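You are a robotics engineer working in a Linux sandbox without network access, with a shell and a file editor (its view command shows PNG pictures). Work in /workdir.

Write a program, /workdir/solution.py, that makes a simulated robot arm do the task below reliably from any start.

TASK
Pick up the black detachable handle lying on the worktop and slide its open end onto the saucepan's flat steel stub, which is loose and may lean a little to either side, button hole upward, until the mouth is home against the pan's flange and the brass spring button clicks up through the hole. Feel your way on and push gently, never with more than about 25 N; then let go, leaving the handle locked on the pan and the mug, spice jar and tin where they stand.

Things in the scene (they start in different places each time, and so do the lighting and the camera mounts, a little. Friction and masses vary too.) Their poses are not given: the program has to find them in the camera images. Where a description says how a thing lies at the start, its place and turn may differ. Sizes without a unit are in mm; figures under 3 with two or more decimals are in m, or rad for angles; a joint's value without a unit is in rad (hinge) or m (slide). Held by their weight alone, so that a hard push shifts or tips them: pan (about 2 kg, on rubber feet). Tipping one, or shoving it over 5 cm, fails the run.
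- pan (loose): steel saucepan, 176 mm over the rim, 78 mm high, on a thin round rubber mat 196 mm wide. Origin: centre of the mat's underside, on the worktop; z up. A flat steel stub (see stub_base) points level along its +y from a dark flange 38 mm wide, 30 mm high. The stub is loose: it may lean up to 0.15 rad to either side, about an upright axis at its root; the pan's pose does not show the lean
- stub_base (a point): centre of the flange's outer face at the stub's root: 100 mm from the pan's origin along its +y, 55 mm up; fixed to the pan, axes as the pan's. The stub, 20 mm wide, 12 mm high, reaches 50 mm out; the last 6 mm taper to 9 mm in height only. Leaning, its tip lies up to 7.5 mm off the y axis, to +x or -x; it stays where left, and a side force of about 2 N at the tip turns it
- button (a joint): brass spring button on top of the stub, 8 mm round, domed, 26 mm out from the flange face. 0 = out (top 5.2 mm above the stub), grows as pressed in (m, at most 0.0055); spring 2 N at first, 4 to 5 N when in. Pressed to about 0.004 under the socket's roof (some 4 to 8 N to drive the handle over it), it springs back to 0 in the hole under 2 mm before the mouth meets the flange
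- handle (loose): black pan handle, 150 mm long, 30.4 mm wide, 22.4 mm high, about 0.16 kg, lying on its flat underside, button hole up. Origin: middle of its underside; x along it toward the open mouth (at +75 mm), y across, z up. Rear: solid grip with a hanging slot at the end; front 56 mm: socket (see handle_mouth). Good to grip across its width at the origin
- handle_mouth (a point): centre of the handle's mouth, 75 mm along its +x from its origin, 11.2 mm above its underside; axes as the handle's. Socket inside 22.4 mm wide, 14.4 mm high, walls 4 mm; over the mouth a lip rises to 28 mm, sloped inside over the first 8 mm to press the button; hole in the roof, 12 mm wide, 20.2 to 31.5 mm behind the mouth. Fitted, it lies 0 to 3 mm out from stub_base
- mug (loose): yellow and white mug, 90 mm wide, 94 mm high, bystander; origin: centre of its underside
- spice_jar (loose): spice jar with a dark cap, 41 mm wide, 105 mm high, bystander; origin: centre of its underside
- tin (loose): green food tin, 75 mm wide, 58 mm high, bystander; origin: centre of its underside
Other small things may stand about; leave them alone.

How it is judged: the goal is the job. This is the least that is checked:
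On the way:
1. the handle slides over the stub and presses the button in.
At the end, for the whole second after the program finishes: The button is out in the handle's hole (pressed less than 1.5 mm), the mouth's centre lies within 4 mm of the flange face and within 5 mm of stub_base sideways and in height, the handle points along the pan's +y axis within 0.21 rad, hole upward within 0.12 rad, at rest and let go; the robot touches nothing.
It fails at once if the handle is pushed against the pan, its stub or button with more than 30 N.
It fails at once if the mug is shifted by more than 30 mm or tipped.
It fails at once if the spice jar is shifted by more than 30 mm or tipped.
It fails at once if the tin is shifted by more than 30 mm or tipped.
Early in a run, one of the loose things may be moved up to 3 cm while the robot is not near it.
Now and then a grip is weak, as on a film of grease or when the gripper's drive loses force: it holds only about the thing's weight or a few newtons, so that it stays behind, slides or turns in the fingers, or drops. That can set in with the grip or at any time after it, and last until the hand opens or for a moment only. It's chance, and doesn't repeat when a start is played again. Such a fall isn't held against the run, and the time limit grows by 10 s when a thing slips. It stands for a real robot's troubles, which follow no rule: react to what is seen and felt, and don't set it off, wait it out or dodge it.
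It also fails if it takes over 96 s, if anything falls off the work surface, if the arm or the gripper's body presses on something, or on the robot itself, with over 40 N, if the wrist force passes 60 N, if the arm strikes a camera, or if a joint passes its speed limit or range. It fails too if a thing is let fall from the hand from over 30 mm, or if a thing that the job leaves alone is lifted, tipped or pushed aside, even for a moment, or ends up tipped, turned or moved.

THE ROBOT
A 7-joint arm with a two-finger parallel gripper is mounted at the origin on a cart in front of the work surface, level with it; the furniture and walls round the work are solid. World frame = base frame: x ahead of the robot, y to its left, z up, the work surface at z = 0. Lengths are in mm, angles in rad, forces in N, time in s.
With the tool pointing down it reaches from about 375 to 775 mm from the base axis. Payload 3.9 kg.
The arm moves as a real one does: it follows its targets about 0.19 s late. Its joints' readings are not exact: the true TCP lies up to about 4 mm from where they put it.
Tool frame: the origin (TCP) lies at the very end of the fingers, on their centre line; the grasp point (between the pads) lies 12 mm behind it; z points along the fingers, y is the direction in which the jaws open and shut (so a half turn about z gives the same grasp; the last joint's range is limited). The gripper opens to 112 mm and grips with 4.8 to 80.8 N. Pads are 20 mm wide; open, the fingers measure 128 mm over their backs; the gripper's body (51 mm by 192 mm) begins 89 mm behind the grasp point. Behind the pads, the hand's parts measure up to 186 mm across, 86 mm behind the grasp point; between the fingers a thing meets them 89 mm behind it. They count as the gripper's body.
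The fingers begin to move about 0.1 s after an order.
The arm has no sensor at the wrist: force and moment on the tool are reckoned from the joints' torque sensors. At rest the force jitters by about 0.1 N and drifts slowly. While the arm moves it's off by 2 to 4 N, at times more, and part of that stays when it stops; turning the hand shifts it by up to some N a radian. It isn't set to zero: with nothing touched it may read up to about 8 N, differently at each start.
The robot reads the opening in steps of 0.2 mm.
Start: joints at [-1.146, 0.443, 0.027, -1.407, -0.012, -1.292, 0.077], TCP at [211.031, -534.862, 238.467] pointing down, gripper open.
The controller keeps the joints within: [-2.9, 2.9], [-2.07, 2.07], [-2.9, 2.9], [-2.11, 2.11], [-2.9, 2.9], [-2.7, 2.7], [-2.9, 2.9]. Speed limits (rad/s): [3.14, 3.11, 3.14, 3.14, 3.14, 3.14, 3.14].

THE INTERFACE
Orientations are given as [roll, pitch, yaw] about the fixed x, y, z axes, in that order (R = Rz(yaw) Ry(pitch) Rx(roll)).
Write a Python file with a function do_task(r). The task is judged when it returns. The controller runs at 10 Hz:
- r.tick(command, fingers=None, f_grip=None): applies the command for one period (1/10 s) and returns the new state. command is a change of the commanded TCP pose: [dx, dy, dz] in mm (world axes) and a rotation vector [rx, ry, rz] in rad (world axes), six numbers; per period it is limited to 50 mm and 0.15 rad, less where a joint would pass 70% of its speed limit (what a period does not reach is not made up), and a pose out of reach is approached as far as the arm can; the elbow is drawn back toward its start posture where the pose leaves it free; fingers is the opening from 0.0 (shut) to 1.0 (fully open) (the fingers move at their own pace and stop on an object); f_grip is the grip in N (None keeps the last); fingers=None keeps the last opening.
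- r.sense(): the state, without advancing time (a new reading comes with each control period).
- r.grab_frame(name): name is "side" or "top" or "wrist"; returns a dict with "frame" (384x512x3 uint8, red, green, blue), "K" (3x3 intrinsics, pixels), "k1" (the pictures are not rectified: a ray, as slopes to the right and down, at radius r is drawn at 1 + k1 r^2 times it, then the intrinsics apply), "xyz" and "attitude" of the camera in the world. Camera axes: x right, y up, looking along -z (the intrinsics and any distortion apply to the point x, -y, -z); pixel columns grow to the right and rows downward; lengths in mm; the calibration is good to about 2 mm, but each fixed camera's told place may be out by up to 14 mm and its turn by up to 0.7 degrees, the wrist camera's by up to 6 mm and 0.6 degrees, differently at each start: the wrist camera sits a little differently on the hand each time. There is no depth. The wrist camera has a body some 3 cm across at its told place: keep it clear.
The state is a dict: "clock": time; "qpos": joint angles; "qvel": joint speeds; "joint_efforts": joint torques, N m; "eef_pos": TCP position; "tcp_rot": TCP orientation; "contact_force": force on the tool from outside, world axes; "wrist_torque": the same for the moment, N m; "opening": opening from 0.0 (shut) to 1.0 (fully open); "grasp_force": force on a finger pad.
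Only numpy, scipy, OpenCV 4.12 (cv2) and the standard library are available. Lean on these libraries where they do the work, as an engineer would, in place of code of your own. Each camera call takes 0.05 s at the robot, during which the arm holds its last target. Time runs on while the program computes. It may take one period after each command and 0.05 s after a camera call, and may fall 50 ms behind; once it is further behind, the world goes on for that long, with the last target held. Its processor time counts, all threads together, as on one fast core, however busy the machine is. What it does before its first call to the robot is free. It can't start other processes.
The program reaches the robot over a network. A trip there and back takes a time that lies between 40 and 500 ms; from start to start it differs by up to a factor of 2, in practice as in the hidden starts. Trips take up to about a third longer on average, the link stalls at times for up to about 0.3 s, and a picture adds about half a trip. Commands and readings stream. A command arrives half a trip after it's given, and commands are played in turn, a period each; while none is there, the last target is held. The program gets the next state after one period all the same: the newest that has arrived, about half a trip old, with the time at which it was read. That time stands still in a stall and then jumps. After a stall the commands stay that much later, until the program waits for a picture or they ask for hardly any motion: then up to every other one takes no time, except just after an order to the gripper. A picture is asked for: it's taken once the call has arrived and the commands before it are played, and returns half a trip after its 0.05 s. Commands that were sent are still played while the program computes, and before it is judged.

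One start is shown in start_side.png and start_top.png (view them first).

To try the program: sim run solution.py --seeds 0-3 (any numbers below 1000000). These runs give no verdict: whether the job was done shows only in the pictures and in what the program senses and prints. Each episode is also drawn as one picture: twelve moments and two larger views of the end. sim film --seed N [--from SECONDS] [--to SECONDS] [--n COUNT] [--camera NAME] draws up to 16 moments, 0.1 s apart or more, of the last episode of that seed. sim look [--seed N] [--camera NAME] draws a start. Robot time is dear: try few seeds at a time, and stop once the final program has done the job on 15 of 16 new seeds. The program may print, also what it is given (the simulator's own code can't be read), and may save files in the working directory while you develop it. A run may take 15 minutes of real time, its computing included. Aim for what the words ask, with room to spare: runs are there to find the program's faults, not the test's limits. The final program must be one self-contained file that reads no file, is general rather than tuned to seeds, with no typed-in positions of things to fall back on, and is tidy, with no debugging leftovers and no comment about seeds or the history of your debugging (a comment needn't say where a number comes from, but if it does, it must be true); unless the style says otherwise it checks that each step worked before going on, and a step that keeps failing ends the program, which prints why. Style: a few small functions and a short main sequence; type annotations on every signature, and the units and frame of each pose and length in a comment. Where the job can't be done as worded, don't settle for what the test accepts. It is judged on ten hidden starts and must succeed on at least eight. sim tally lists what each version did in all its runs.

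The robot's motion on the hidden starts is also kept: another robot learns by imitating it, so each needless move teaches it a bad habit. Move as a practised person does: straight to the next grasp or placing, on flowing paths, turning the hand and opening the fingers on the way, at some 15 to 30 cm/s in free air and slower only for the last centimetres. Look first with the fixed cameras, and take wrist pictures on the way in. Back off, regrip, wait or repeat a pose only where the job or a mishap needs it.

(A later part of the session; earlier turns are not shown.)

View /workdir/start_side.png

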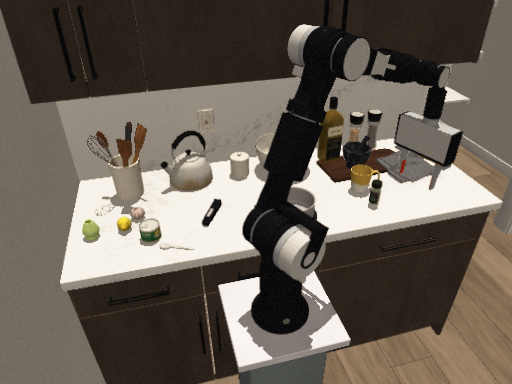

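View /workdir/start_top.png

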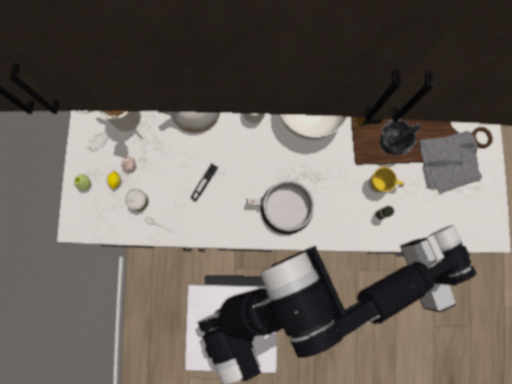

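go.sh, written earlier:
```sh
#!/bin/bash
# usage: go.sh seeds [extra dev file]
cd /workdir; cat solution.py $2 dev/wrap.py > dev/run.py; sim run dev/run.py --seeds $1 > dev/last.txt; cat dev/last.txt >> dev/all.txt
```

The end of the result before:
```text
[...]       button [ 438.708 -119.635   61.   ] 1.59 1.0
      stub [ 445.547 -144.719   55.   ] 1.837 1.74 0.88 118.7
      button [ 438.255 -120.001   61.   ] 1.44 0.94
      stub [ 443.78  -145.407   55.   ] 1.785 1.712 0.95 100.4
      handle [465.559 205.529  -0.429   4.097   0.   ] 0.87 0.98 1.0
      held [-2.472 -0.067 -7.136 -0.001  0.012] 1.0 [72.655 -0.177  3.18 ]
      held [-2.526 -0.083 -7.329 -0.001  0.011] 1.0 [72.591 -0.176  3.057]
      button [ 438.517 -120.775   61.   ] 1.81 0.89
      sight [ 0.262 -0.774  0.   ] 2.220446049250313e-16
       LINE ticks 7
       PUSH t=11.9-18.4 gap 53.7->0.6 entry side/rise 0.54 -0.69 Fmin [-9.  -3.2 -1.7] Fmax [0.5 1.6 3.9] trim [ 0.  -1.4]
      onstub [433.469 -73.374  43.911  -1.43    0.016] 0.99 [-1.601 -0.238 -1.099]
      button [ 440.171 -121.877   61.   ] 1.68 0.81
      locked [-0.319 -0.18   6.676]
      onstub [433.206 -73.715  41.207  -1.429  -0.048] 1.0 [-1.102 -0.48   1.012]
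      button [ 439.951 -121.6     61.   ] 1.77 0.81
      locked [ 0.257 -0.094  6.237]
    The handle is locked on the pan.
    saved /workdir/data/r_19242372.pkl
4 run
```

```bash
cd /workdir; python3 - <<'E'
import pickle,cv2,numpy as np
a=pickle.load(open('data/r_19232067.pkl','rb'))[1]; b=pickle.load(open('data/r_19242372.pkl','rb'))[1]
g=lambda f:cv2.resize((255*(f['frame']/220.).clip(0,1)**.7).astype('u1'),None,fx=1.7,fy=1.7,interpolation=cv2.INTER_CUBIC)
cv2.imwrite('m.png',np.vstack([np.hstack([g(a[-2][1]),g(a[-1][1])]),np.hstack([g(b[2][1]),g(b[3][1])])])[...,::-1])
E
awk '/^seed/{print; n=0} / line /{print} / push /{if(n++<11)print}' dev/last.txt
```

View /workdir/m.png

```text
seed 4: ran (18.55 s, 0.13 s of it while the program computed)
       line 10.55 [  0.283 -11.258] [ 0.  -1.2]
       line 10.67 [ 0.325 -5.43 ] [ 0.  -1.2]
       line 10.76 [ 0.255 -2.698] [ 0.  -1.2]
       line 10.86 [ 0.098 -1.383] [ 0.  -1.2]
       line 10.96 [ 0.007 -0.974] [ 0.012 -1.366]
       push 10.96 54.0 [53.611 -0.007 -0.226] [0. 0. 0.] [ 0.012 -1.366]
       push 11.07 52.5 [53.632 -0.132 -0.391] [0.157 0.156 0.084] [ 0.012 -1.366]
       push 11.16 51.0 [53.609 -0.31  -0.551] [-0.058 -0.022  0.254] [ 0.012 -1.366]
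       push 11.27 49.6 [53.366 -0.496 -0.762] [-0.339 -0.127  0.383] [ 0.012 -1.366]
       push 11.36 49.4 [52.746 -0.629 -0.903] [-0.161 -0.573  0.713] [ 0.012 -1.366]
       push 11.47 48.7 [52.005 -0.674 -0.965] [-0.347 -0.226  1.139] [ 0.012 -1.366]
       push 11.56 48.0 [51.419 -0.764 -1.032] [-0.432 -0.289  0.361] [ 0.012 -1.366]
       push 11.66 47.4 [50.852 -0.908 -1.105] [-0.941  0.325 -0.15 ] [ 0.012 -1.366]
       push 11.77 46.9 [50.239 -1.068 -1.178] [-0.558  0.963  0.039] [ 0.012 -1.366]
       push 11.87 46.2 [49.362 -1.227 -1.266] [-1.458  1.461 -0.093] [ 0.012 -1.366]
       push 11.94 45.4 [48.566 -0.888 -1.128] [-0.569  1.652  0.091] [ 0.012 -1.366]
seed 5: ran (19.65 s, 0.12 s of it while the program computed)
       line 11.5 [ -0.839 -13.045] [ 0.  -1.2]
       line 11.6 [-0.499 -7.473] [ 0.  -1.2]
       line 11.68 [-0.248 -4.404] [ 0.  -1.2]
       line 11.79 [-0.117 -1.801] [ 0.  -1.2]
       line 11.9 [0.346 0.034] [ 0.  -1.2]
       line 12.0 [0.915 1.595] [ 0.042 -1.196]
       line 12.09 [1.322 2.44 ] [ 0.042 -1.196]
       line 12.19 [0.926 1.648] [ 0.042 -1.196]
       line 12.3 [0.341 0.474] [ 0.042 -1.196]
       line 12.38 [ 0.083 -0.099] [ 0.082 -1.139]
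       push 12.38 54.0 [53.526 -0.083 -1.101] [0. 0. 0.] [ 0.082 -1.139]
       push 12.5 52.5 [53.637  0.052 -0.709] [ 0.003  0.411 -0.349] [ 0.082 -1.139]
       push 12.6 51.0 [53.65   0.11  -0.558] [0.27  0.148 0.102] [ 0.082 -1.139]
       push 12.69 49.7 [53.478  0.151 -0.504] [0.292 0.164 0.151] [ 0.082 -1.139]
       push 12.8 49.5 [52.404  0.177 -0.461] [ 0.056 -0.493  1.129] [ 0.082 -1.139]
       push 12.89 48.4 [51.141  0.182 -0.437] [-0.369 -0.099  0.756] [ 0.082 -1.139]
       push 13.0 47.1 [49.861  0.218 -0.374] [-0.162  0.443  0.465] [ 0.082 -1.139]
       push 13.1 45.9 [49.136  0.175 -0.426] [-0.316  0.212  0.153] [ 0.082 -1.139]
       push 13.2 45.1 [48.266  0.187 -0.415] [-0.213  0.747 -0.165] [ 0.082 -1.139]
       push 13.3 44.3 [47.114  0.192 -0.43 ] [ 0.412  1.169 -0.039] [ 0.082 -1.139]
       push 13.4 43.1 [45.962  0.211 -0.381] [ 0.612  1.054 -0.325] [ 0.082 -1.139]
seed 7: ran (19.46 s, 0.16 s of it while the program computed)
       line 9.93 [ 1.152 -9.884] [ 0.  -1.2]
       line 10.02 [ 0.768 -5.491] [ 0.  -1.2]
       line 10.12 [ 0.394 -2.575] [ 0.  -1.2]
       line 10.21 [ 0.105 -1.44 ] [ 0.  -1.2]
       line 10.32 [ 0.019 -0.684] [ 0.013 -1.373]
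       push 10.32 54.0 [53.576 -0.019 -0.516] [0. 0. 0.] [ 0.013 -1.373]
       push 10.42 52.5 [53.532 -0.236 -1.224] [-0.22  -0.143  0.007] [ 0.013 -1.373]
       push 10.5 51.0 [53.501 -0.38  -1.719] [-0.792 -0.166  0.154] [ 0.013 -1.373]
       push 10.62 49.5 [53.162 -0.607 -2.467] [-0.807  0.358  0.048] [ 0.013 -1.373]
       push 10.72 49.2 [52.046 -0.904 -3.194] [0.057 0.218 0.175] [ 0.013 -1.373]
       push 10.82 48.0 [50.6   -0.971 -3.211] [-0.125 -0.432  0.514] [ 0.013 -1.373]
       push 10.93 46.6 [49.398 -0.456 -2.127] [-0.559  0.82   1.338] [ 0.013 -1.373]
       push 11.01 45.4 [48.813 -0.151 -1.432] [-1.199  1.098  0.232] [ 0.013 -1.373]
       push 11.11 44.8 [47.944  0.006 -0.996] [-0.45   0.859 -0.033] [ 0.013 -1.373]
       push 11.22 43.9 [46.622  0.071 -0.762] [-0.404  0.659  0.433] [ 0.013 -1.373]
       push 11.32 42.6 [45.424  0.123 -0.642] [0.23  1.508 0.348] [ 0.013 -1.373]
seed 8: ran (21.55 s, 0.12 s of it while the program computed)
       line 11.27 [  0.409 -12.787] [ 0.  -1.2]
       line 11.36 [ 0.594 -9.724] [ 0.  -1.2]
       line 11.47 [-0.064 -8.024] [ 0.  -1.2]
       line 11.56 [-0.224 -5.587] [ 0.  -1.2]
       line 11.67 [ 0.106 -2.744] [ 0.  -1.2]
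       line 11.77 [ 0.218 -1.352] [ 0.  -1.2]
       line 11.87 [ 0.37  -0.837] [ 0.026 -1.362]
       push 11.87 54.0 [53.739 -0.37  -0.363] [0. 0. 0.] [ 0.026 -1.362]
       push 11.96 52.5 [53.796 -0.66  -0.564] [0.178 0.226 0.087] [ 0.026 -1.362]
       push 12.05 51.0 [53.833 -1.005 -0.738] [ 0.188 -0.199 -0.048] [ 0.026 -1.362]
       push 12.16 49.8 [53.887 -1.392 -0.912] [ 0.266 -0.926  0.01 ] [ 0.026 -1.362]
       push 12.26 49.8 [53.956 -1.772 -1.108] [0.131 0.002 0.482] [ 0.026 -1.362]
       push 12.36 49.8 [53.847 -2.142 -1.362] [ 0.013 -0.538  0.706] [ 0.026 -1.362]
       push 12.47 49.8 [52.831 -1.159 -1.103] [-0.003  0.059  0.744] [ 0.026 -1.362]
       push 12.56 48.8 [51.947 -0.254 -0.889] [-0.074 -0.051  0.62 ] [ 0.026 -1.362]
       push 12.66 47.9 [51.103  0.384 -0.757] [-0.357 -0.087  0.798] [ 0.026 -1.362]
       push 12.77 47.1 [50.287  0.542 -0.692] [-0.137  0.797  0.133] [ 0.026 -1.362]
       push 12.87 46.3 [49.617  0.511 -0.619] [-0.333  0.215 -0.048] [ 0.026 -1.362]
seed 4 drawn, picture: /workdir/pics/film_14_4.png
seed 5 drawn, picture: /workdir/pics/film_14_5.png
seed 7 drawn, picture: /workdir/pics/film_14_7.png
seed 8 drawn, picture: /workdir/pics/film_14_8.png
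```

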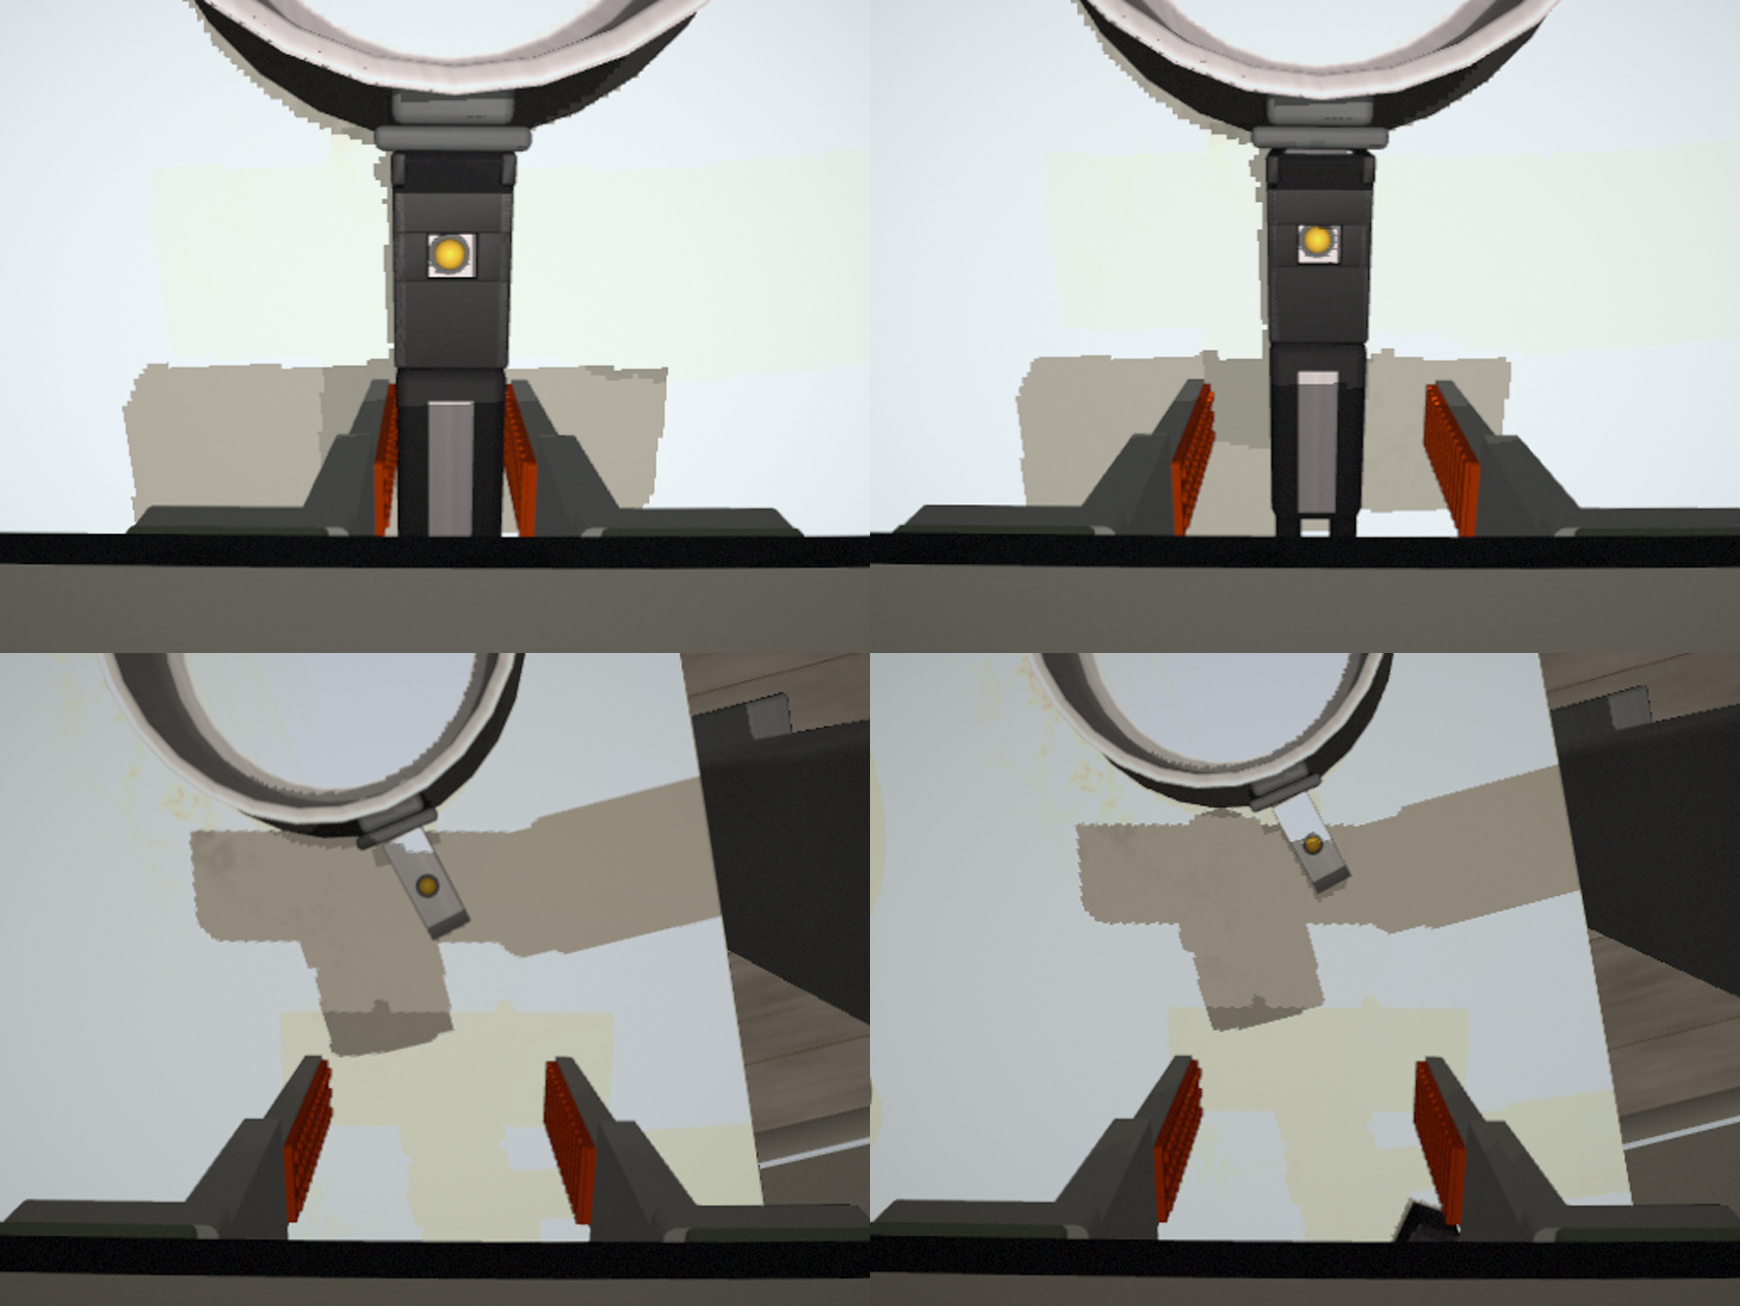

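```bash
cd /workdir; cat > dev/desc.py <<'E'


def do_task(r):
    arm=Arm(r)
    arm.glide((np.array([450,-150,200,-1.5,0]),FAST),(np.array([450,100,78,-1.2,0]),FAST))
    for k,(x,prof) in enumerate([(x,p) for x in (450,540) for p in ('A',.25,.4,'L')]):
        arm.glide((np.array([x-15,130,76,-1.1,0]),FAST))
        arm.glide((np.array([x,60,77,-1.57,0]),FAST)); arm.hold(2); arm.look()
        g=np.array([x+2,62,49,-1.57,0]); z0=arm.target.copy(); out=[]
        if prof=='A':
            arm.glide((g,77)); n=4; seq=[]
        elif prof=='L':
            arm.glide((g+[0,0,6,0,0],77),(g+[0,0,2.5,0,0],12),(g+[0,0,1,0,0],4))
        else:
            t=np.arange(1,int(prof*30)+3)*.1; a=t/(prof*.6)
            for f in (1+a)*np.exp(-a): arm.step(g+(z0-g)*f)
        rem=arm.target[2]-g[2]
        for i in range(16):
            rem*=.8
            arm.step(g+[0,-max(0,i-1)*.9,rem,0,0]); out.append(arm.pose-g)
        out=np.array(out); print(x,prof,'x',out[:,0].round(1),'\n        z',out[:,2].round(1))
E
dev/go.sh 7 dev/desc.py; cat dev/last.txt
cat > dev/t9.py <<'E'
import sys,glob,pickle,io,contextlib;sys.path.insert(0,'.')
from solution import *
np.set_printoptions(precision=3,suppress=True,linewidth=200)
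RUNS=[(18414300,2,5),(18976639,2,5),(18739221,2,5),(18736728,2,5),(19231565,2,5),(19232067,2,5),(18981172,2,6),(19237745,2,5),(19242372,2,6),(19242372,3,6)]
def cases(runs=RUNS):
  for n,a,b_ in runs:
    log,p=pickle.load(open(f'data/r_{n}.pkl','rb'))
    class R:
        i=1
        def sense(s): return p[s.i][2]
        def grab_frame(s,n): return p[s.i][1]
    with contextlib.redirect_stdout(io.StringIO()):
        r=R(); arm=Arm(r)
        def L(i): r.i=i; return arm.look()
        h,pan=survey_scene(p[0][1]); b=glimpse_button(p[0][1],pan,h); ax=bearing(b-pan[:3])
        p1=L(a); b1=find_button(p1,b,65); p2=L(b_); b2=find_button(p2,b1,30)
    yield n,ax,(p1,b1),(p2,b2)
if __name__=='__main__':
  rows=[[],[]]
  for n,ax,*views in cases():
    y0=stub_direction(*views[0],ax,.45); print(n,y0,stub_direction(*views[1],ax,.45))
    for k,(pic,b) in enumerate(views):
        u,v=np.meshgrid(np.arange(-16,16,.16),np.arange(-32,30,.16))
        im=colours_at(pic,b+v[...,None]*heading(y0)+u[...,None]*heading(y0+np.pi/2))
        im=(255*(im/im.max())**.7).astype('u1'); im[::6,[37,162]]=(255,0,0); rows[k].append(im)
  cv2.imwrite('m.png',np.vstack([np.hstack(x) for x in rows])[...,::-1])
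E
python3 dev/t9.py
```

View /workdir/m.png

```text
seed 7: ran (43.03 s)
  peaks (forces smoothed over 0.04 s; joint_speed as a share of its limit): {'wrist_N': 1.3, 'joint_speed': 0.25}
  printed:
      mount [-0.681 -2.225 -1.254] 337 [2782, 3491]
    450 A x [ 0.3  0.2  0.2  0.2  0.2  0.1  0.  -0.1 -0.1 -0.2 -0.3 -0.3 -0.2 -0.2 -0.2 -0.1] 
            z [5.4 2.4 1.4 1.  0.9 0.8 0.8 0.7 0.7 0.6 0.6 0.6 0.6 0.6 0.6 0.6]
    450 0.25 x [ 0.1  0.1  0.1  0.2  0.1  0.1  0.1  0.1  0.1  0.1  0.  -0.   0.   0.  -0.  -0.1] 
            z [2.8 2.  1.5 1.2 1.1 1.  0.9 0.8 0.8 0.8 0.6 0.5 0.6 0.5 0.4 0.4]
    450 0.4 x [ 0.   0.   0.1  0.1  0.1  0.1  0.1  0.1  0.   0.   0.  -0.  -0.1 -0.1 -0.1 -0.1] 
            z [2.  1.7 1.4 1.2 1.1 1.  0.9 0.8 0.7 0.7 0.6 0.5 0.4 0.3 0.3 0.2]
    450 L x [ 0.1  0.1  0.1  0.1  0.1  0.1  0.1  0.1  0.1  0.1  0.1  0.   0.  -0.1 -0.1 -0.1] 
            z [2.  1.8 1.7 1.5 1.4 1.2 1.1 1.  0.9 0.9 0.8 0.7 0.6 0.5 0.4 0.3]
    540 A x [-0.2 -0.1  0.   0.1  0.1 -0.  -0.1 -0.2 -0.3 -0.4 -0.5 -0.6 -0.7 -0.7 -0.4 -0.1] 
            z [ 5.   2.2  1.3  1.   0.7  0.4  0.2 -0.  -0.3 -0.5 -0.7 -0.9 -1.2 -1.3 -0.6  0. ]
    540 0.25 x [-0.1 -0.   0.1  0.1  0.1  0.1  0.  -0.  -0.1 -0.1 -0.2 -0.2 -0.3 -0.4 -0.4 -0.5] 
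            z [ 2.7  2.   1.5  1.2  1.1  0.9  0.7  0.6  0.4  0.2  0.  -0.1 -0.2 -0.4 -0.5 -0.6]
    540 0.4 x [-0.   0.   0.1  0.1  0.1  0.1  0.   0.1 -0.1 -0.1 -0.1 -0.2 -0.2 -0.2 -0.3 -0.3] 
            z [ 2.1  1.7  1.4  1.2  1.   0.9  0.8  0.7  0.5  0.4  0.2  0.1 -0.  -0.1 -0.3 -0.4]
    540 L x [ 0.1  0.1  0.1  0.1  0.1  0.1  0.1  0.   0.  -0.  -0.1 -0.1 -0.1 -0.2 -0.2 -0.2] 
            z [ 2.   1.8  1.7  1.5  1.4  1.2  1.   0.9  0.8  0.6  0.5  0.4  0.2  0.1  0.  -0.1]
    saved /workdir/data/r_19345577.pkl
seed 7 drawn, picture: /workdir/pics/film_15_7.png
1 run
18414300 1.5255174711464943 1.5575174711464943
18976639 1.7239807863919114 1.7159807863919114
18739221 1.4981391056210014 1.5021391056210014
18736728 1.5160361602251653 1.5320361602251653
19231565 1.520369195964707 1.508369195964707
19232067 1.373389374828065 1.385389374828065
18981172 1.7326680097866873 1.7086680097866873
19237745 1.484446940142994 1.488446940142994
19242372 1.8369507139080514 1.7849507139080514
19242372 1.7849507139080514 1.7849507139080514
```

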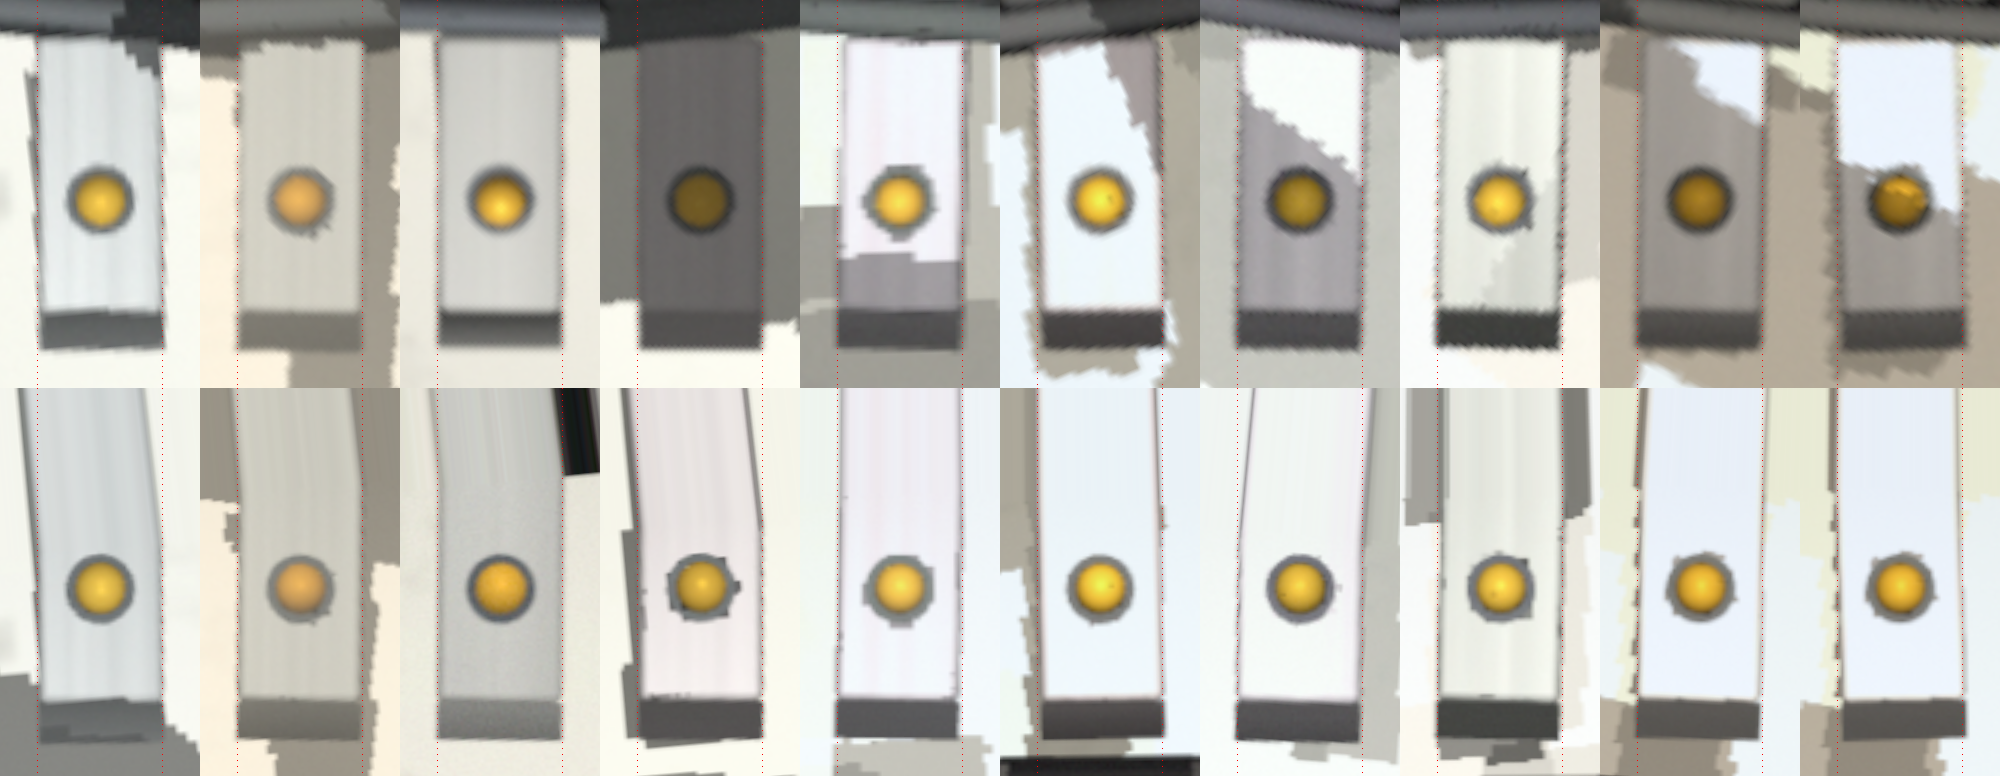

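```bash
cd /workdir; python3 - <<'E'
s=open('solution.py').read()
def rep(a,b):
    global s
    assert s.count(a)==1,(s.count(a),a)
    s=s.replace(a,b)
def block(a,b,new):
    global s
    i=s.index(a); j=s.index(b,i); s=s[:i]+new+s[j:]
rep("MAX_LEAN = 0.15  # rad\n","""MAX_LEAN = 0.15  # rad
# An edge is (x0, y0, x1, y1, top z, bottom z), with its brighter side on the right as seen from above.
# The sides of the stub's dark tapered tip: from the collar's centre, x along the stub.
TIP_EDGES = [(19, -10, 23, -10, -0.8, -11), (23, 10, 19, 10, -0.8, -11)]
""")
rep("# The handle (mm, handle frame). An edge is (x0, y0, x1, y1, top z, bottom z), brighter on its right seen from above.","# The handle (mm, handle frame).")
rep("INLAY = straight_outline(INLAY_EDGES)\n","INLAY = straight_outline(INLAY_EDGES)\nTIP = straight_outline(TIP_EDGES)\n")
rep("from typing import Any, NamedTuple","from typing import Any, Callable, NamedTuple")
block("def search_outline","    best, pose = -1.0",'''def in_reach(points: Array) -> Array:
    return np.abs(np.hypot(points[..., 0], points[..., 1]) - np.mean(REACH)) < np.ptp(REACH) / 2


def search_outline(pic: Picture, outline: Outline, centre: Array, half: tuple[float, float], step: float,
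                   yaws: Array, allowed: Callable[[Array], Array] = in_reach) -> tuple[Array, float]:
    """The level pose (world) within `half` mm of `centre` at which an outline matches best, and its score (0..1)."""
    view, grid = plan_view(pic, centre + [0, 0, outline.points[:, 2].mean()], half, step)
    shade = np.log(cv2.GaussianBlur(view.mean(2), (0, 0), 0.7) + 8)
    slope = (cv2.Sobel(shade, -1, 1, 0) + 1j * cv2.Sobel(shade, -1, 0, 1)) / 8 * in_view(pic, project(pic, grid))
    shape = [fft.next_fast_len(n + int(np.abs(outline.points).max() / step) + 2) for n in shade.shape]
    spectrum = fft.fft2((slope / (np.abs(slope) + 0.06)).astype(np.complex64), shape)
    mask = allowed(grid)
''')
rep(":grid.shape[1]] * in_reach",":grid.shape[1]] * mask")
block("def stub_direction","def find_handle",'''def stub_direction(pic: Picture, button: Array, guess: float, span: float) -> float:
    """The stub's yaw (world) within `span` of `guess`: roughly by its long edges, then finely by its dark tip."""
    yaws = guess + np.arange(-span, span, 0.01)
    along, across = np.arange(-23.0, 23.5), np.array([-10.8, -9.2, 9.2, 10.8])
    spots = (along[:, None] + 1j * across).ravel() * np.exp(1j * yaws)[:, None]
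    points = button + np.dstack([spots.real, spots.imag, np.zeros(spots.shape)])
    shade = np.log(colours_at(pic, points) + 6).reshape(len(yaws), len(along), 4, 3)
    outward = gaussian_filter1d(shade[:, :, [0, 3]] - shade[:, :, [1, 2]], 1.0, axis=1)
    edge = np.tanh(np.linalg.norm(outward, axis=3) / 0.4).sum(2)
    tip = np.tanh(outward.mean(3) / 0.4).sum(2) * (along > STUB_LENGTH - STUB_TAPER - BUTTON_OUT)
    visible = in_view(pic, project(pic, points)).reshape(len(yaws), len(along), 4).all((0, 2))
    score = (edge + 2 * tip) @ (np.abs(along) * visible)
    rough = np.r_[button, yaws[gaussian_filter1d(score, 1.5).argmax()], 0.0]
    return float(fit_outline(pic, TIP, rough, [0, 0, 0, 0.01, 0], (2.0,))[0][3])


def stub_at(button: Array, yaw: float, axis: float) -> Stub:
    return Stub(np.r_[(button - BUTTON_OUT * heading(yaw))[:2], STUB_Z], yaw, axis)


def find_stub(pic: Picture, button_guess: Array, axis_guess: float) -> Stub | None:
    """The stub and the pan's axis, from a wrist picture that shows the button and the mat's edge beside it."""
    button = find_button(pic, button_guess, 65.0)
    if button is None:
        return None
    root, yaw, _ = stub_at(button, stub_direction(pic, button, axis_guess, 0.45), axis_guess)
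    arc = round_outline(MAT_RADIUS, yaw + np.radians(np.r_[-66:-14:1.5, 15:67:1.5]))
    centre, _ = search_outline(pic, arc, np.r_[(root - 55 * heading(yaw))[:2], 1.0], (120, 120), 2.0, np.zeros(1),
                               lambda grid: np.abs(np.linalg.norm((grid - root)[..., :2], axis=2) - ROOT_OUT) < 4)
    centre, share = fit_outline(pic, arc, centre, [5, 5, 0, 0, 0], (5.0, 2.5))
    axis = nearest_angle(bearing(root - centre[:3]), yaw)
    print('  stub', root, round(yaw, 3), round(axis, 3), round(share, 2), np.linalg.norm((root - centre[:3])[:2]).round(1))  # DEV
    return Stub(root, yaw, axis) if share > 0.3 and abs(yaw - axis) < MAX_LEAN + 0.06 else None


''')
block("def sight_stub","def carry",'''def sight_stub(pic: Picture, stub: Stub) -> Stub | None:
    """The stub, placed anew by its button and tip in a close wrist picture; None if they are not seen."""
    button = find_button(pic, stub.button, 40.0)
    if button is None:
        return None
    sighted = stub_at(button, stub_direction(pic, button, stub.yaw, 0.2), stub.axis)
    print('  sight', sighted.root - stub.root, sighted.yaw - stub.yaw)  # DEV
    return sighted


''')
rep('''        sighted = sight_stub(pic, stub)
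        if sighted is not None:
            return sighted
''','''        sighted = sight_stub(pic, stub)
        # A pan that has only shifted keeps its axis; one that may have turned too must be measured again.
        if sighted and (np.linalg.norm(sighted.button - stub.button) < 8 or abs(sighted.yaw - stub.yaw) < 0.03):
            return sighted
''')
rep("stub = survey_stub(arm, stub.root + BUTTON_OUT * heading(stub.yaw), stub.axis,","stub = survey_stub(arm, (sighted or stub).button, stub.axis,")
rep('''    axis: float  # rad, world: the way the flange faces
''','''    axis: float  # rad, world: the way the flange faces

    @property
    def button(self) -> Array:
        return self.root + BUTTON_OUT * heading(self.yaw)
''')
block("        button = find_button(pic, stub.root + BUTTON_OUT * heading(stub.yaw), 20.0)","    raise Failure(\"the mouth does",'''        stub = sight_stub(pic, stub) or stub
''')
rep("pose, _ = search_outline(pic, FITTED_HANDLE, home[:3], (100, 100), 1.5, yaws)","""middle = on_line(stub, 15.0, stub.axis)[:3]
    pose, _ = search_outline(pic, FITTED_HANDLE, middle, (100, 100), 1.5, yaws,
                             lambda grid: np.linalg.norm((grid - middle)[..., :2], axis=2) < 32)""")
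block("    trim, steady = aim.copy(), 0","def push",'''    def pose(above: float) -> Array:
        return hand_for(on_line(stub, ENTRY_GAP, stub.yaw, trim[0], trim[1] + above), held)

    trim = aim.copy()
    if (arm.target - pose(0.0))[2] > 6:  # a descent that tails off does not leave the joints hunting
        arm.glide((pose(5.0), 80.0), (pose(1.8), 11.0), (pose(0.5), 5.0), carrying=True)
    else:
        arm.glide((pose(0.5), CREEP), carrying=True)
        arm.hold(4)
    for _ in range(25):
        error = aim + [0.0, 1.0] - mouth_offset(compose(arm.pose, held), stub, stub.yaw)[1:]
        print('   line', round(arm.state['clock'], 2), error, trim)  # DEV
        if (np.abs(error) < [0.45, 1.5]).all():
            break
        trim += np.clip(0.1 * error, -0.1, 0.1)
        arm.step(pose(0.5))
    return trim


''')
rep('''        rise = np.interp(gap, [36.0, 46.0], [0.0, -ENTRY_DIP])
        arm.step(hand_for(on_line(stub, gap, swing(stub, gap), trim[0], trim[1] + ENTRY_DIP + rise), held))''',
'''        rise = trim[1] + np.interp(gap, [36.0, 44.0, ENTRY_GAP], [0.0, -ENTRY_DIP, 0.5 - ENTRY_DIP])
        arm.step(hand_for(on_line(stub, gap, swing(stub, gap), trim[0], rise), held))''')
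rep("trim[0], trim[1] + above), held)","trim[0], trim[1] - ENTRY_DIP + above), held)")
rep("error = aim + [0.0, 1.0] - mouth_offset","error = aim + [0.0, 0.5] - mouth_offset")
rep("np.array(offset) - [0, ENTRY_DIP + 0.5])","np.array(aim))")
rep("for offset in ([0.0, 0.0], [0.0, -1.5], [1.2, 0.0], [-1.2, 0.0]):","for aim in ([0.0, -0.5], [0.0, -2.0], [1.2, -0.5], [-1.2, -0.5]):")
rep("arm.glide((hand_for(on_line(stub, ENTRY_GAP, stub.yaw, *trim), held), SLOW), carrying=True)\n        pic","arm.glide((hand_for(on_line(stub, ENTRY_GAP, stub.yaw, *trim), held), 2 * CREEP), carrying=True)\n        pic")
rep("trim - [0, ENTRY_DIP], rest)[1]","trim, rest)[1]")
open('solution.py','w').write(s)
E
python3 dev/t9.py; python3 dev/t8.py | grep -E "stub|sight|True|False"
```

View /workdir/m.png

```text
18414300 1.5357543886225187 1.5356073072010912
18976639 1.7158705322781977 1.715164300039068
18739221 1.4939977967125886 1.4939910401500502
18736728 1.5193712970323603 1.52075958964915
19231565 1.5059448227682894 1.4912821851353817
19232067 1.3930550780898392 1.3954976916190132
18981172 1.7105954347940553 1.7122833918221596
19237745 1.4589907940744404 1.467852182672328
19242372 1.81558371786602 1.817564252840395
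19242372 1.810077310798927 1.814948227164356
  stub [ 476.416 -114.325   55.   ] 1.507 1.469 0.96 100.3
  sight [ 0.386 -0.479  0.   ] -0.007865611541403306
  onstub [485.486 -39.225  42.661  -1.681   0.012] 1.0 [ 0.948  0.301 -2.036]
True
  onstub [485.748 -39.781  40.32   -1.702  -0.022] 0.99 [ 0.813 -0.96  -1.838]
True
  onstub [484.654 -40.19   39.337  -1.681  -0.053] 1.0 [ 0.729 -0.4   -0.48 ]
True
  stub [ 510.058 -148.303   55.   ] 1.394 1.529 0.93 100.5
  sight [2.848 2.398 0.   ] 0.008180787300636094
  stub [492.737 -51.591  55.   ] 1.711 1.573 0.95 100.4
  sight [-0.743  0.288  0.   ] 0.0016899056638008947
  onstub [493.505  21.644  45.002  -1.576   0.019] 1.0 [-2.248  1.167 -0.247]
True
  onstub [493.559  21.307  41.77   -1.576  -0.053] 1.0 [-1.685  1.22   1.927]
True
  stub [ 477.877 -163.559   55.   ] 1.716 1.765 0.99 100.3
  sight [2.897 4.035 0.   ] -0.0035883443822073424
  onstub [466.491 -86.341  44.545  -1.377   0.009] 0.98 [-0.538  0.056  0.042]
True
  onstub [467.515 -86.387  41.578  -1.385  -0.056] 0.97 [0.072 0.454 1.96 ]
True
```

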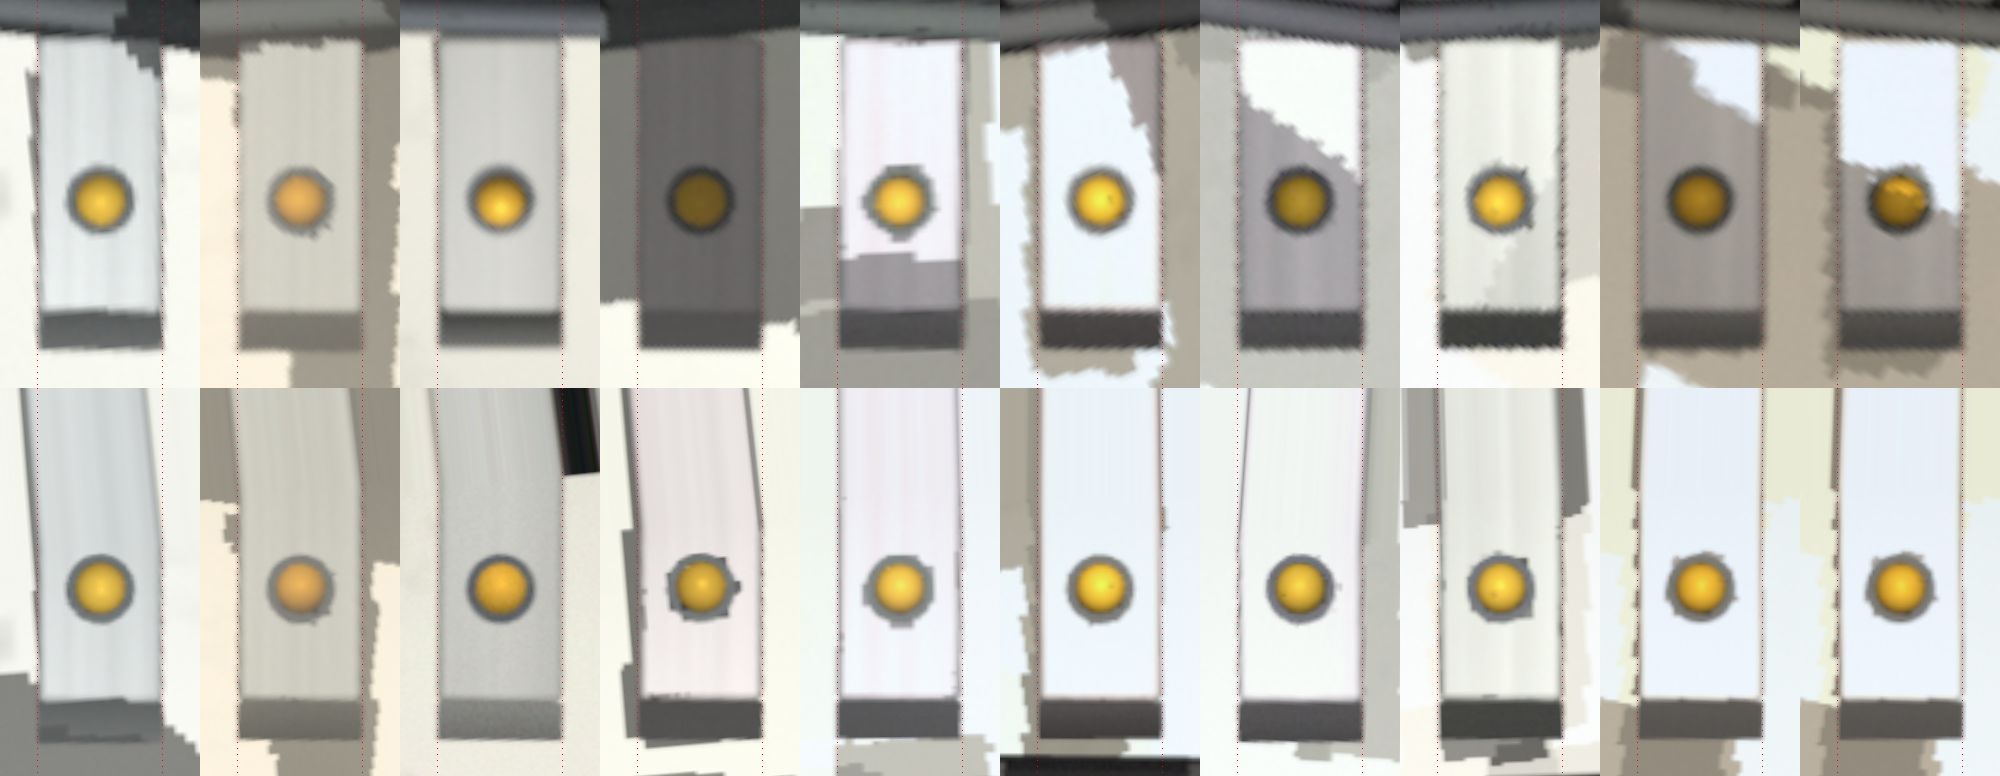

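```bash
cd /workdir; cat > dev/faultbase.py <<'E'


_plain = do_task
class _F:
    def __init__(s,r): s.r=r; s.n=0; s.done=False; s.fake=False; s.st=r.sense(); s.inpush=False
    def _f(s,st):
        s.st=st
        return {**st,'opening':30.1/112,'grasp_force':50.} if s.fake else st
    def sense(s): return s._f(s.r.sense())
    def grab_frame(s,n): return s.r.grab_frame(n)
    def tick(s,c,fingers=None,f_grip=None):
        if fingers is not None and fingers>0: s.fake=False
        if s.st['grasp_force']>20 and s.st['eef_pos'][2]>65 or 0<s.n<50: s.n+=1
        if 'drop' in FAULT and s.n==4: fingers=34/112; print('FAULT drop')
        if 'drop' in FAULT and s.n==7: fingers=0
        if 'weak' in FAULT and s.n==3: f_grip=4.8; print('FAULT weak')
        if 'slide' in FAULT and not s.done and _G.get('gap',99)<_G.get('at',20): s.done=s.fake=True; fingers=31.5/112; print('FAULT slide')
        return s._f(s.r.tick(c,fingers=fingers,f_grip=f_grip))
_G={}
_swing=swing
def swing(stub,gap): _G['gap']=gap; return _swing(stub,gap)
_line=line_up
def line_up(arm,held,stub,aim):
    if 'bump' in FAULT and not _G.get('b'): _G['b']=1; aim=aim+[3,0]; print('FAULT bump')
    return _line(arm,held,stub,aim)
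_sv=survey_stub
def survey_stub(*a):
    st=_sv(*a)
    if 'shift' in FAULT and not _G.get('s'): _G['s']=1; print('FAULT shift'); return st._replace(root=st.root+SHIFT)
    return st
def do_task(r): _plain(_F(r))
E
f(){ (cat dev/faultbase.py; echo "$2") > dev/f.py; dev/go.sh $1 dev/f.py; python3 dev/sum.py; }; declare -f f > dev/f.sh
f 9 "FAULT=('drop','bump')"; f 10 "FAULT=('slide','shift');SHIFT=np.array([10,27,0])";  f 11 "FAULT=('weak','shift');SHIFT=np.array([-10,-28,0])"
```

```text
seed 9: ran (26.42 s, 0.28 s of it while the program computed)
  peaks (forces smoothed over 0.04 s; joint_speed as a share of its limit): {'wrist_N': 15.5, 'joint_speed': 0.22}
      mount [-0.185  1.298 -2.45 ] 340 [2795, 3085]
      top [447.5   184.      0.      4.887   0.   ] 0.69 [ 531.5 -184.     0.     0.     0. ] 0.77
      button [502.627 -59.379  61.   ] 0.93 1.0
      stub [507.804 -84.858  55.   ] 1.771 1.705 0.91 100.8
      handle [417.437 206.467  -2.687   4.935   0.   ] 0.75 0.99 1.0
      held [-2.93  -0.7   -8.658  0.002 -0.006] 1.0 [71.997 -0.576  3.02 ]
    FAULT drop
      held [-1.342 -1.389 14.528  0.012 -0.018] 0.26 [73.433 -0.455 27.11 ]
    Picking the handle up again: the handle has moved in the fingers.
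      handle [484.779  58.878  -1.432   4.924   0.   ] 0.8 0.99 1.0
      held [-2.046 -0.695 -8.758 -0.001 -0.003] 1.0 [72.919 -0.749  2.676]
      held [-2.1   -0.689 -8.721 -0.001  0.   ] 1.0 [72.9   -0.728  2.479]
      button [502.869 -58.981  61.   ] 1.06 1.0
      sight [0.348 0.42  0.   ] 0.004155980787419189
    FAULT bump
       LINE ticks 1
       PUSH t=14.7-15.8 gap 52.0->49.6 entry side/rise 2.30 -0.90 Fmin [-9.6 -0.5 -0.2] Fmax [0.  1.6 1.7] trim [ 3.  -0.5]
    The mouth met the stub's tip: backing off to look.
      held [-2.081 -0.692 -8.856 -0.001 -0.003] 1.0 [72.885 -0.733  2.57 ]
      button [502.397 -58.76   61.   ] 1.08 1.0
      sight [-0.028  0.317  0.   ] 0.017473863737863526
       LINE ticks 1
       PUSH t=18.1-23.3 gap 53.4->-0.1 entry side/rise -0.14 -1.38 Fmin [-6.9 -2.9 -2.3] Fmax [1.1 1.3 4.8] trim [ 0.  -1.9]
      onstub [498.104 -10.316  41.595  -1.438   0.002] 1.0 [-0.541 -0.186 -2.359]
      button [504.021 -58.816  61.   ] 1.03 0.75
      locked [-0.184 -0.539  8.305]
      onstub [498.029 -10.783  39.692  -1.435  -0.062] 0.99 [-0.125 -0.082  0.552]
      button [503.702 -58.882  61.   ] 1.14 0.56
      locked [ 0.66  -0.885  7.044]
    The handle is locked on the pan.
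    saved /workdir/data/r_19476093.pkl
1 run
seed 10: ran (40.64 s, 0.5 s of it while the program computed)
  peaks (forces smoothed over 0.04 s; joint_speed as a share of its limit): {'wrist_N': 11.89, 'joint_speed': 0.36}
      mount [ 2.577 -4.823  4.06 ] 339 [2601, 3238]
      top [483.5   120.      0.      2.793   0.   ] 0.62 [ 443.5 -352.     0.     0.     0. ] 0.73
      button [ 455.632 -229.433   61.   ] 1.62 1.0
      stub [ 453.572 -255.351   55.   ] 1.491 1.485 1.0 100.3
    FAULT shift
      handle [489.319 113.278   0.712   2.892   0.   ] 0.86 1.0 1.0
      held [-3.486 -0.237 -6.771  0.001  0.002] 1.0 [71.533 -0.155  4.299]
      held [-3.514 -0.315 -6.493  0.002  0.006] 0.97 [71.555 -0.135  4.232]
      button [ 445.374 -217.082   61.   ] 1.65 1.03
      sight [-20.352 -14.641   0.   ] -0.0036300601729768456
       LINE ticks 1
       PUSH t=13.2-16.2 gap 53.8->25.9 entry side/rise 0.07 -0.13 Fmin [-1.8 -0.8 -3.8] Fmax [0.8 0.9 0. ] trim [ 0.  -0.5]
    FAULT slide
       PUSH t=16.3-18.9 gap 24.7->-4.1 entry side/rise 0.14 0.22 Fmin [-3.6 -2.1 -1.5] Fmax [0.9 0.9 0.7] trim [ 0.  -0.5]
      onstub [ 450.861 -147.263   57.017   -1.651    0.281] 0.49 [20.868 -0.039 -8.013]
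    Picking the handle up again: the handle is not on the stub.
      handle [ 453.08  -143.598   31.289    4.624    0.   ] 0.72 0.71 1.0
      held [-6.598 -0.477 20.931 -0.005  0.308] 0.47 [68.263 -0.852  8.845]
    Picking the handle up again: the fingers did not close on the handle.
      handle [ 452.952 -141.532   30.071    4.611    0.   ] 0.72 0.71 0.82
      held [-3.729 -0.313 19.152  0.016  0.251] 0.45 [71.696  0.864 11.401]
    Picking the handle up again: the fingers did not close on the handle.
      handle [ 453.153 -142.135   33.3      4.612    0.   ] 0.76 0.76 0.82
      held [-15.033  -0.563  22.999   0.008   0.374] 0.54 [58.869 -0.006  6.011]
      held [-14.275  -0.568  22.398   0.009   0.416] 0.41 [58.852  0.089  2.337]
    Picking the handle up again: the handle has moved in the fingers.
    Stopped: the handle keeps slipping.
    saved /workdir/data/r_19541111.pkl
1 run
seed 11: ran (31.37 s)
  peaks (forces smoothed over 0.04 s; joint_speed as a share of its limit): {'wrist_N': 21.48, 'joint_speed': 0.31}
      mount [3.985 1.512 3.504] 346 [2828, 3082]
      top [451.5   200.      0.      1.396   0.   ] 0.7 [ 395.5 -264.     0.     0.     0. ] 0.64
      button [ 435.347 -134.768   61.   ] 1.14 1.0
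      stub [ 429.611 -160.128   55.   ] 1.348 1.44 0.88 102.7
    FAULT shift
      handle [477.063 178.971  -2.12    1.369   0.   ] 0.84 0.87 1.0
      held [-1.364  0.095 -6.372 -0.002 -0.004] 1.0 [73.585 -0.083  5.163]
    FAULT weak
      held [-0.85   0.027 -7.629 -0.002 -0.021] 1.0 [73.895 -0.131  5.156]
    Picking the handle up again: the grip has gone weak.
      handle [454.785 -31.347   1.391   4.492   0.   ] 0.88 1.0 1.0
      held [-2.036  0.042 -6.109 -0.002  0.017] 1.0 [73.143 -0.091  3.817]
      held [-2.093  0.037 -6.439 -0.002  0.016] 1.0 [73.072 -0.11   3.589]
      button [ 440.681 -142.081   61.   ] 0.11 0.28
    The pan is not where it was: looking again.
      button [ 436.276 -134.289   61.   ] 1.42 1.0
      stub [ 430.262 -159.584   55.   ] 1.337 1.439 0.73 100.2
      held [-2.119  0.037 -6.656 -0.002  0.013] 1.0 [73.019 -0.082  3.581]
      button [ 437.444 -134.479   61.   ] 1.47 1.0
      sight [ 1.182 -0.193  0.   ] 0.000509042523414438
       LINE ticks 1
       PUSH t=23.3-28.3 gap 53.8->0.1 entry side/rise -0.20 -0.68 Fmin [-7.6 -2.2 -1.9] Fmax [1.7 3.3 4.3] trim [ 0.  -0.5]
      onstub [440.955 -85.956  44.681  -1.699   0.018] 1.0 [-0.754 -0.006 -0.443]
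      button [ 435.128 -134.44    61.   ] 1.32 0.69
      locked [-0.464  0.421  5.978]
      onstub [440.898 -86.503  42.331  -1.699  -0.047] 1.0 [-0.503 -0.024  2.076]
      button [ 435.011 -134.236   61.   ] 1.45 0.67
      locked [-0.075  0.285  5.166]
    The handle is locked on the pan.
    saved /workdir/data/r_19595012.pkl
1 run
```

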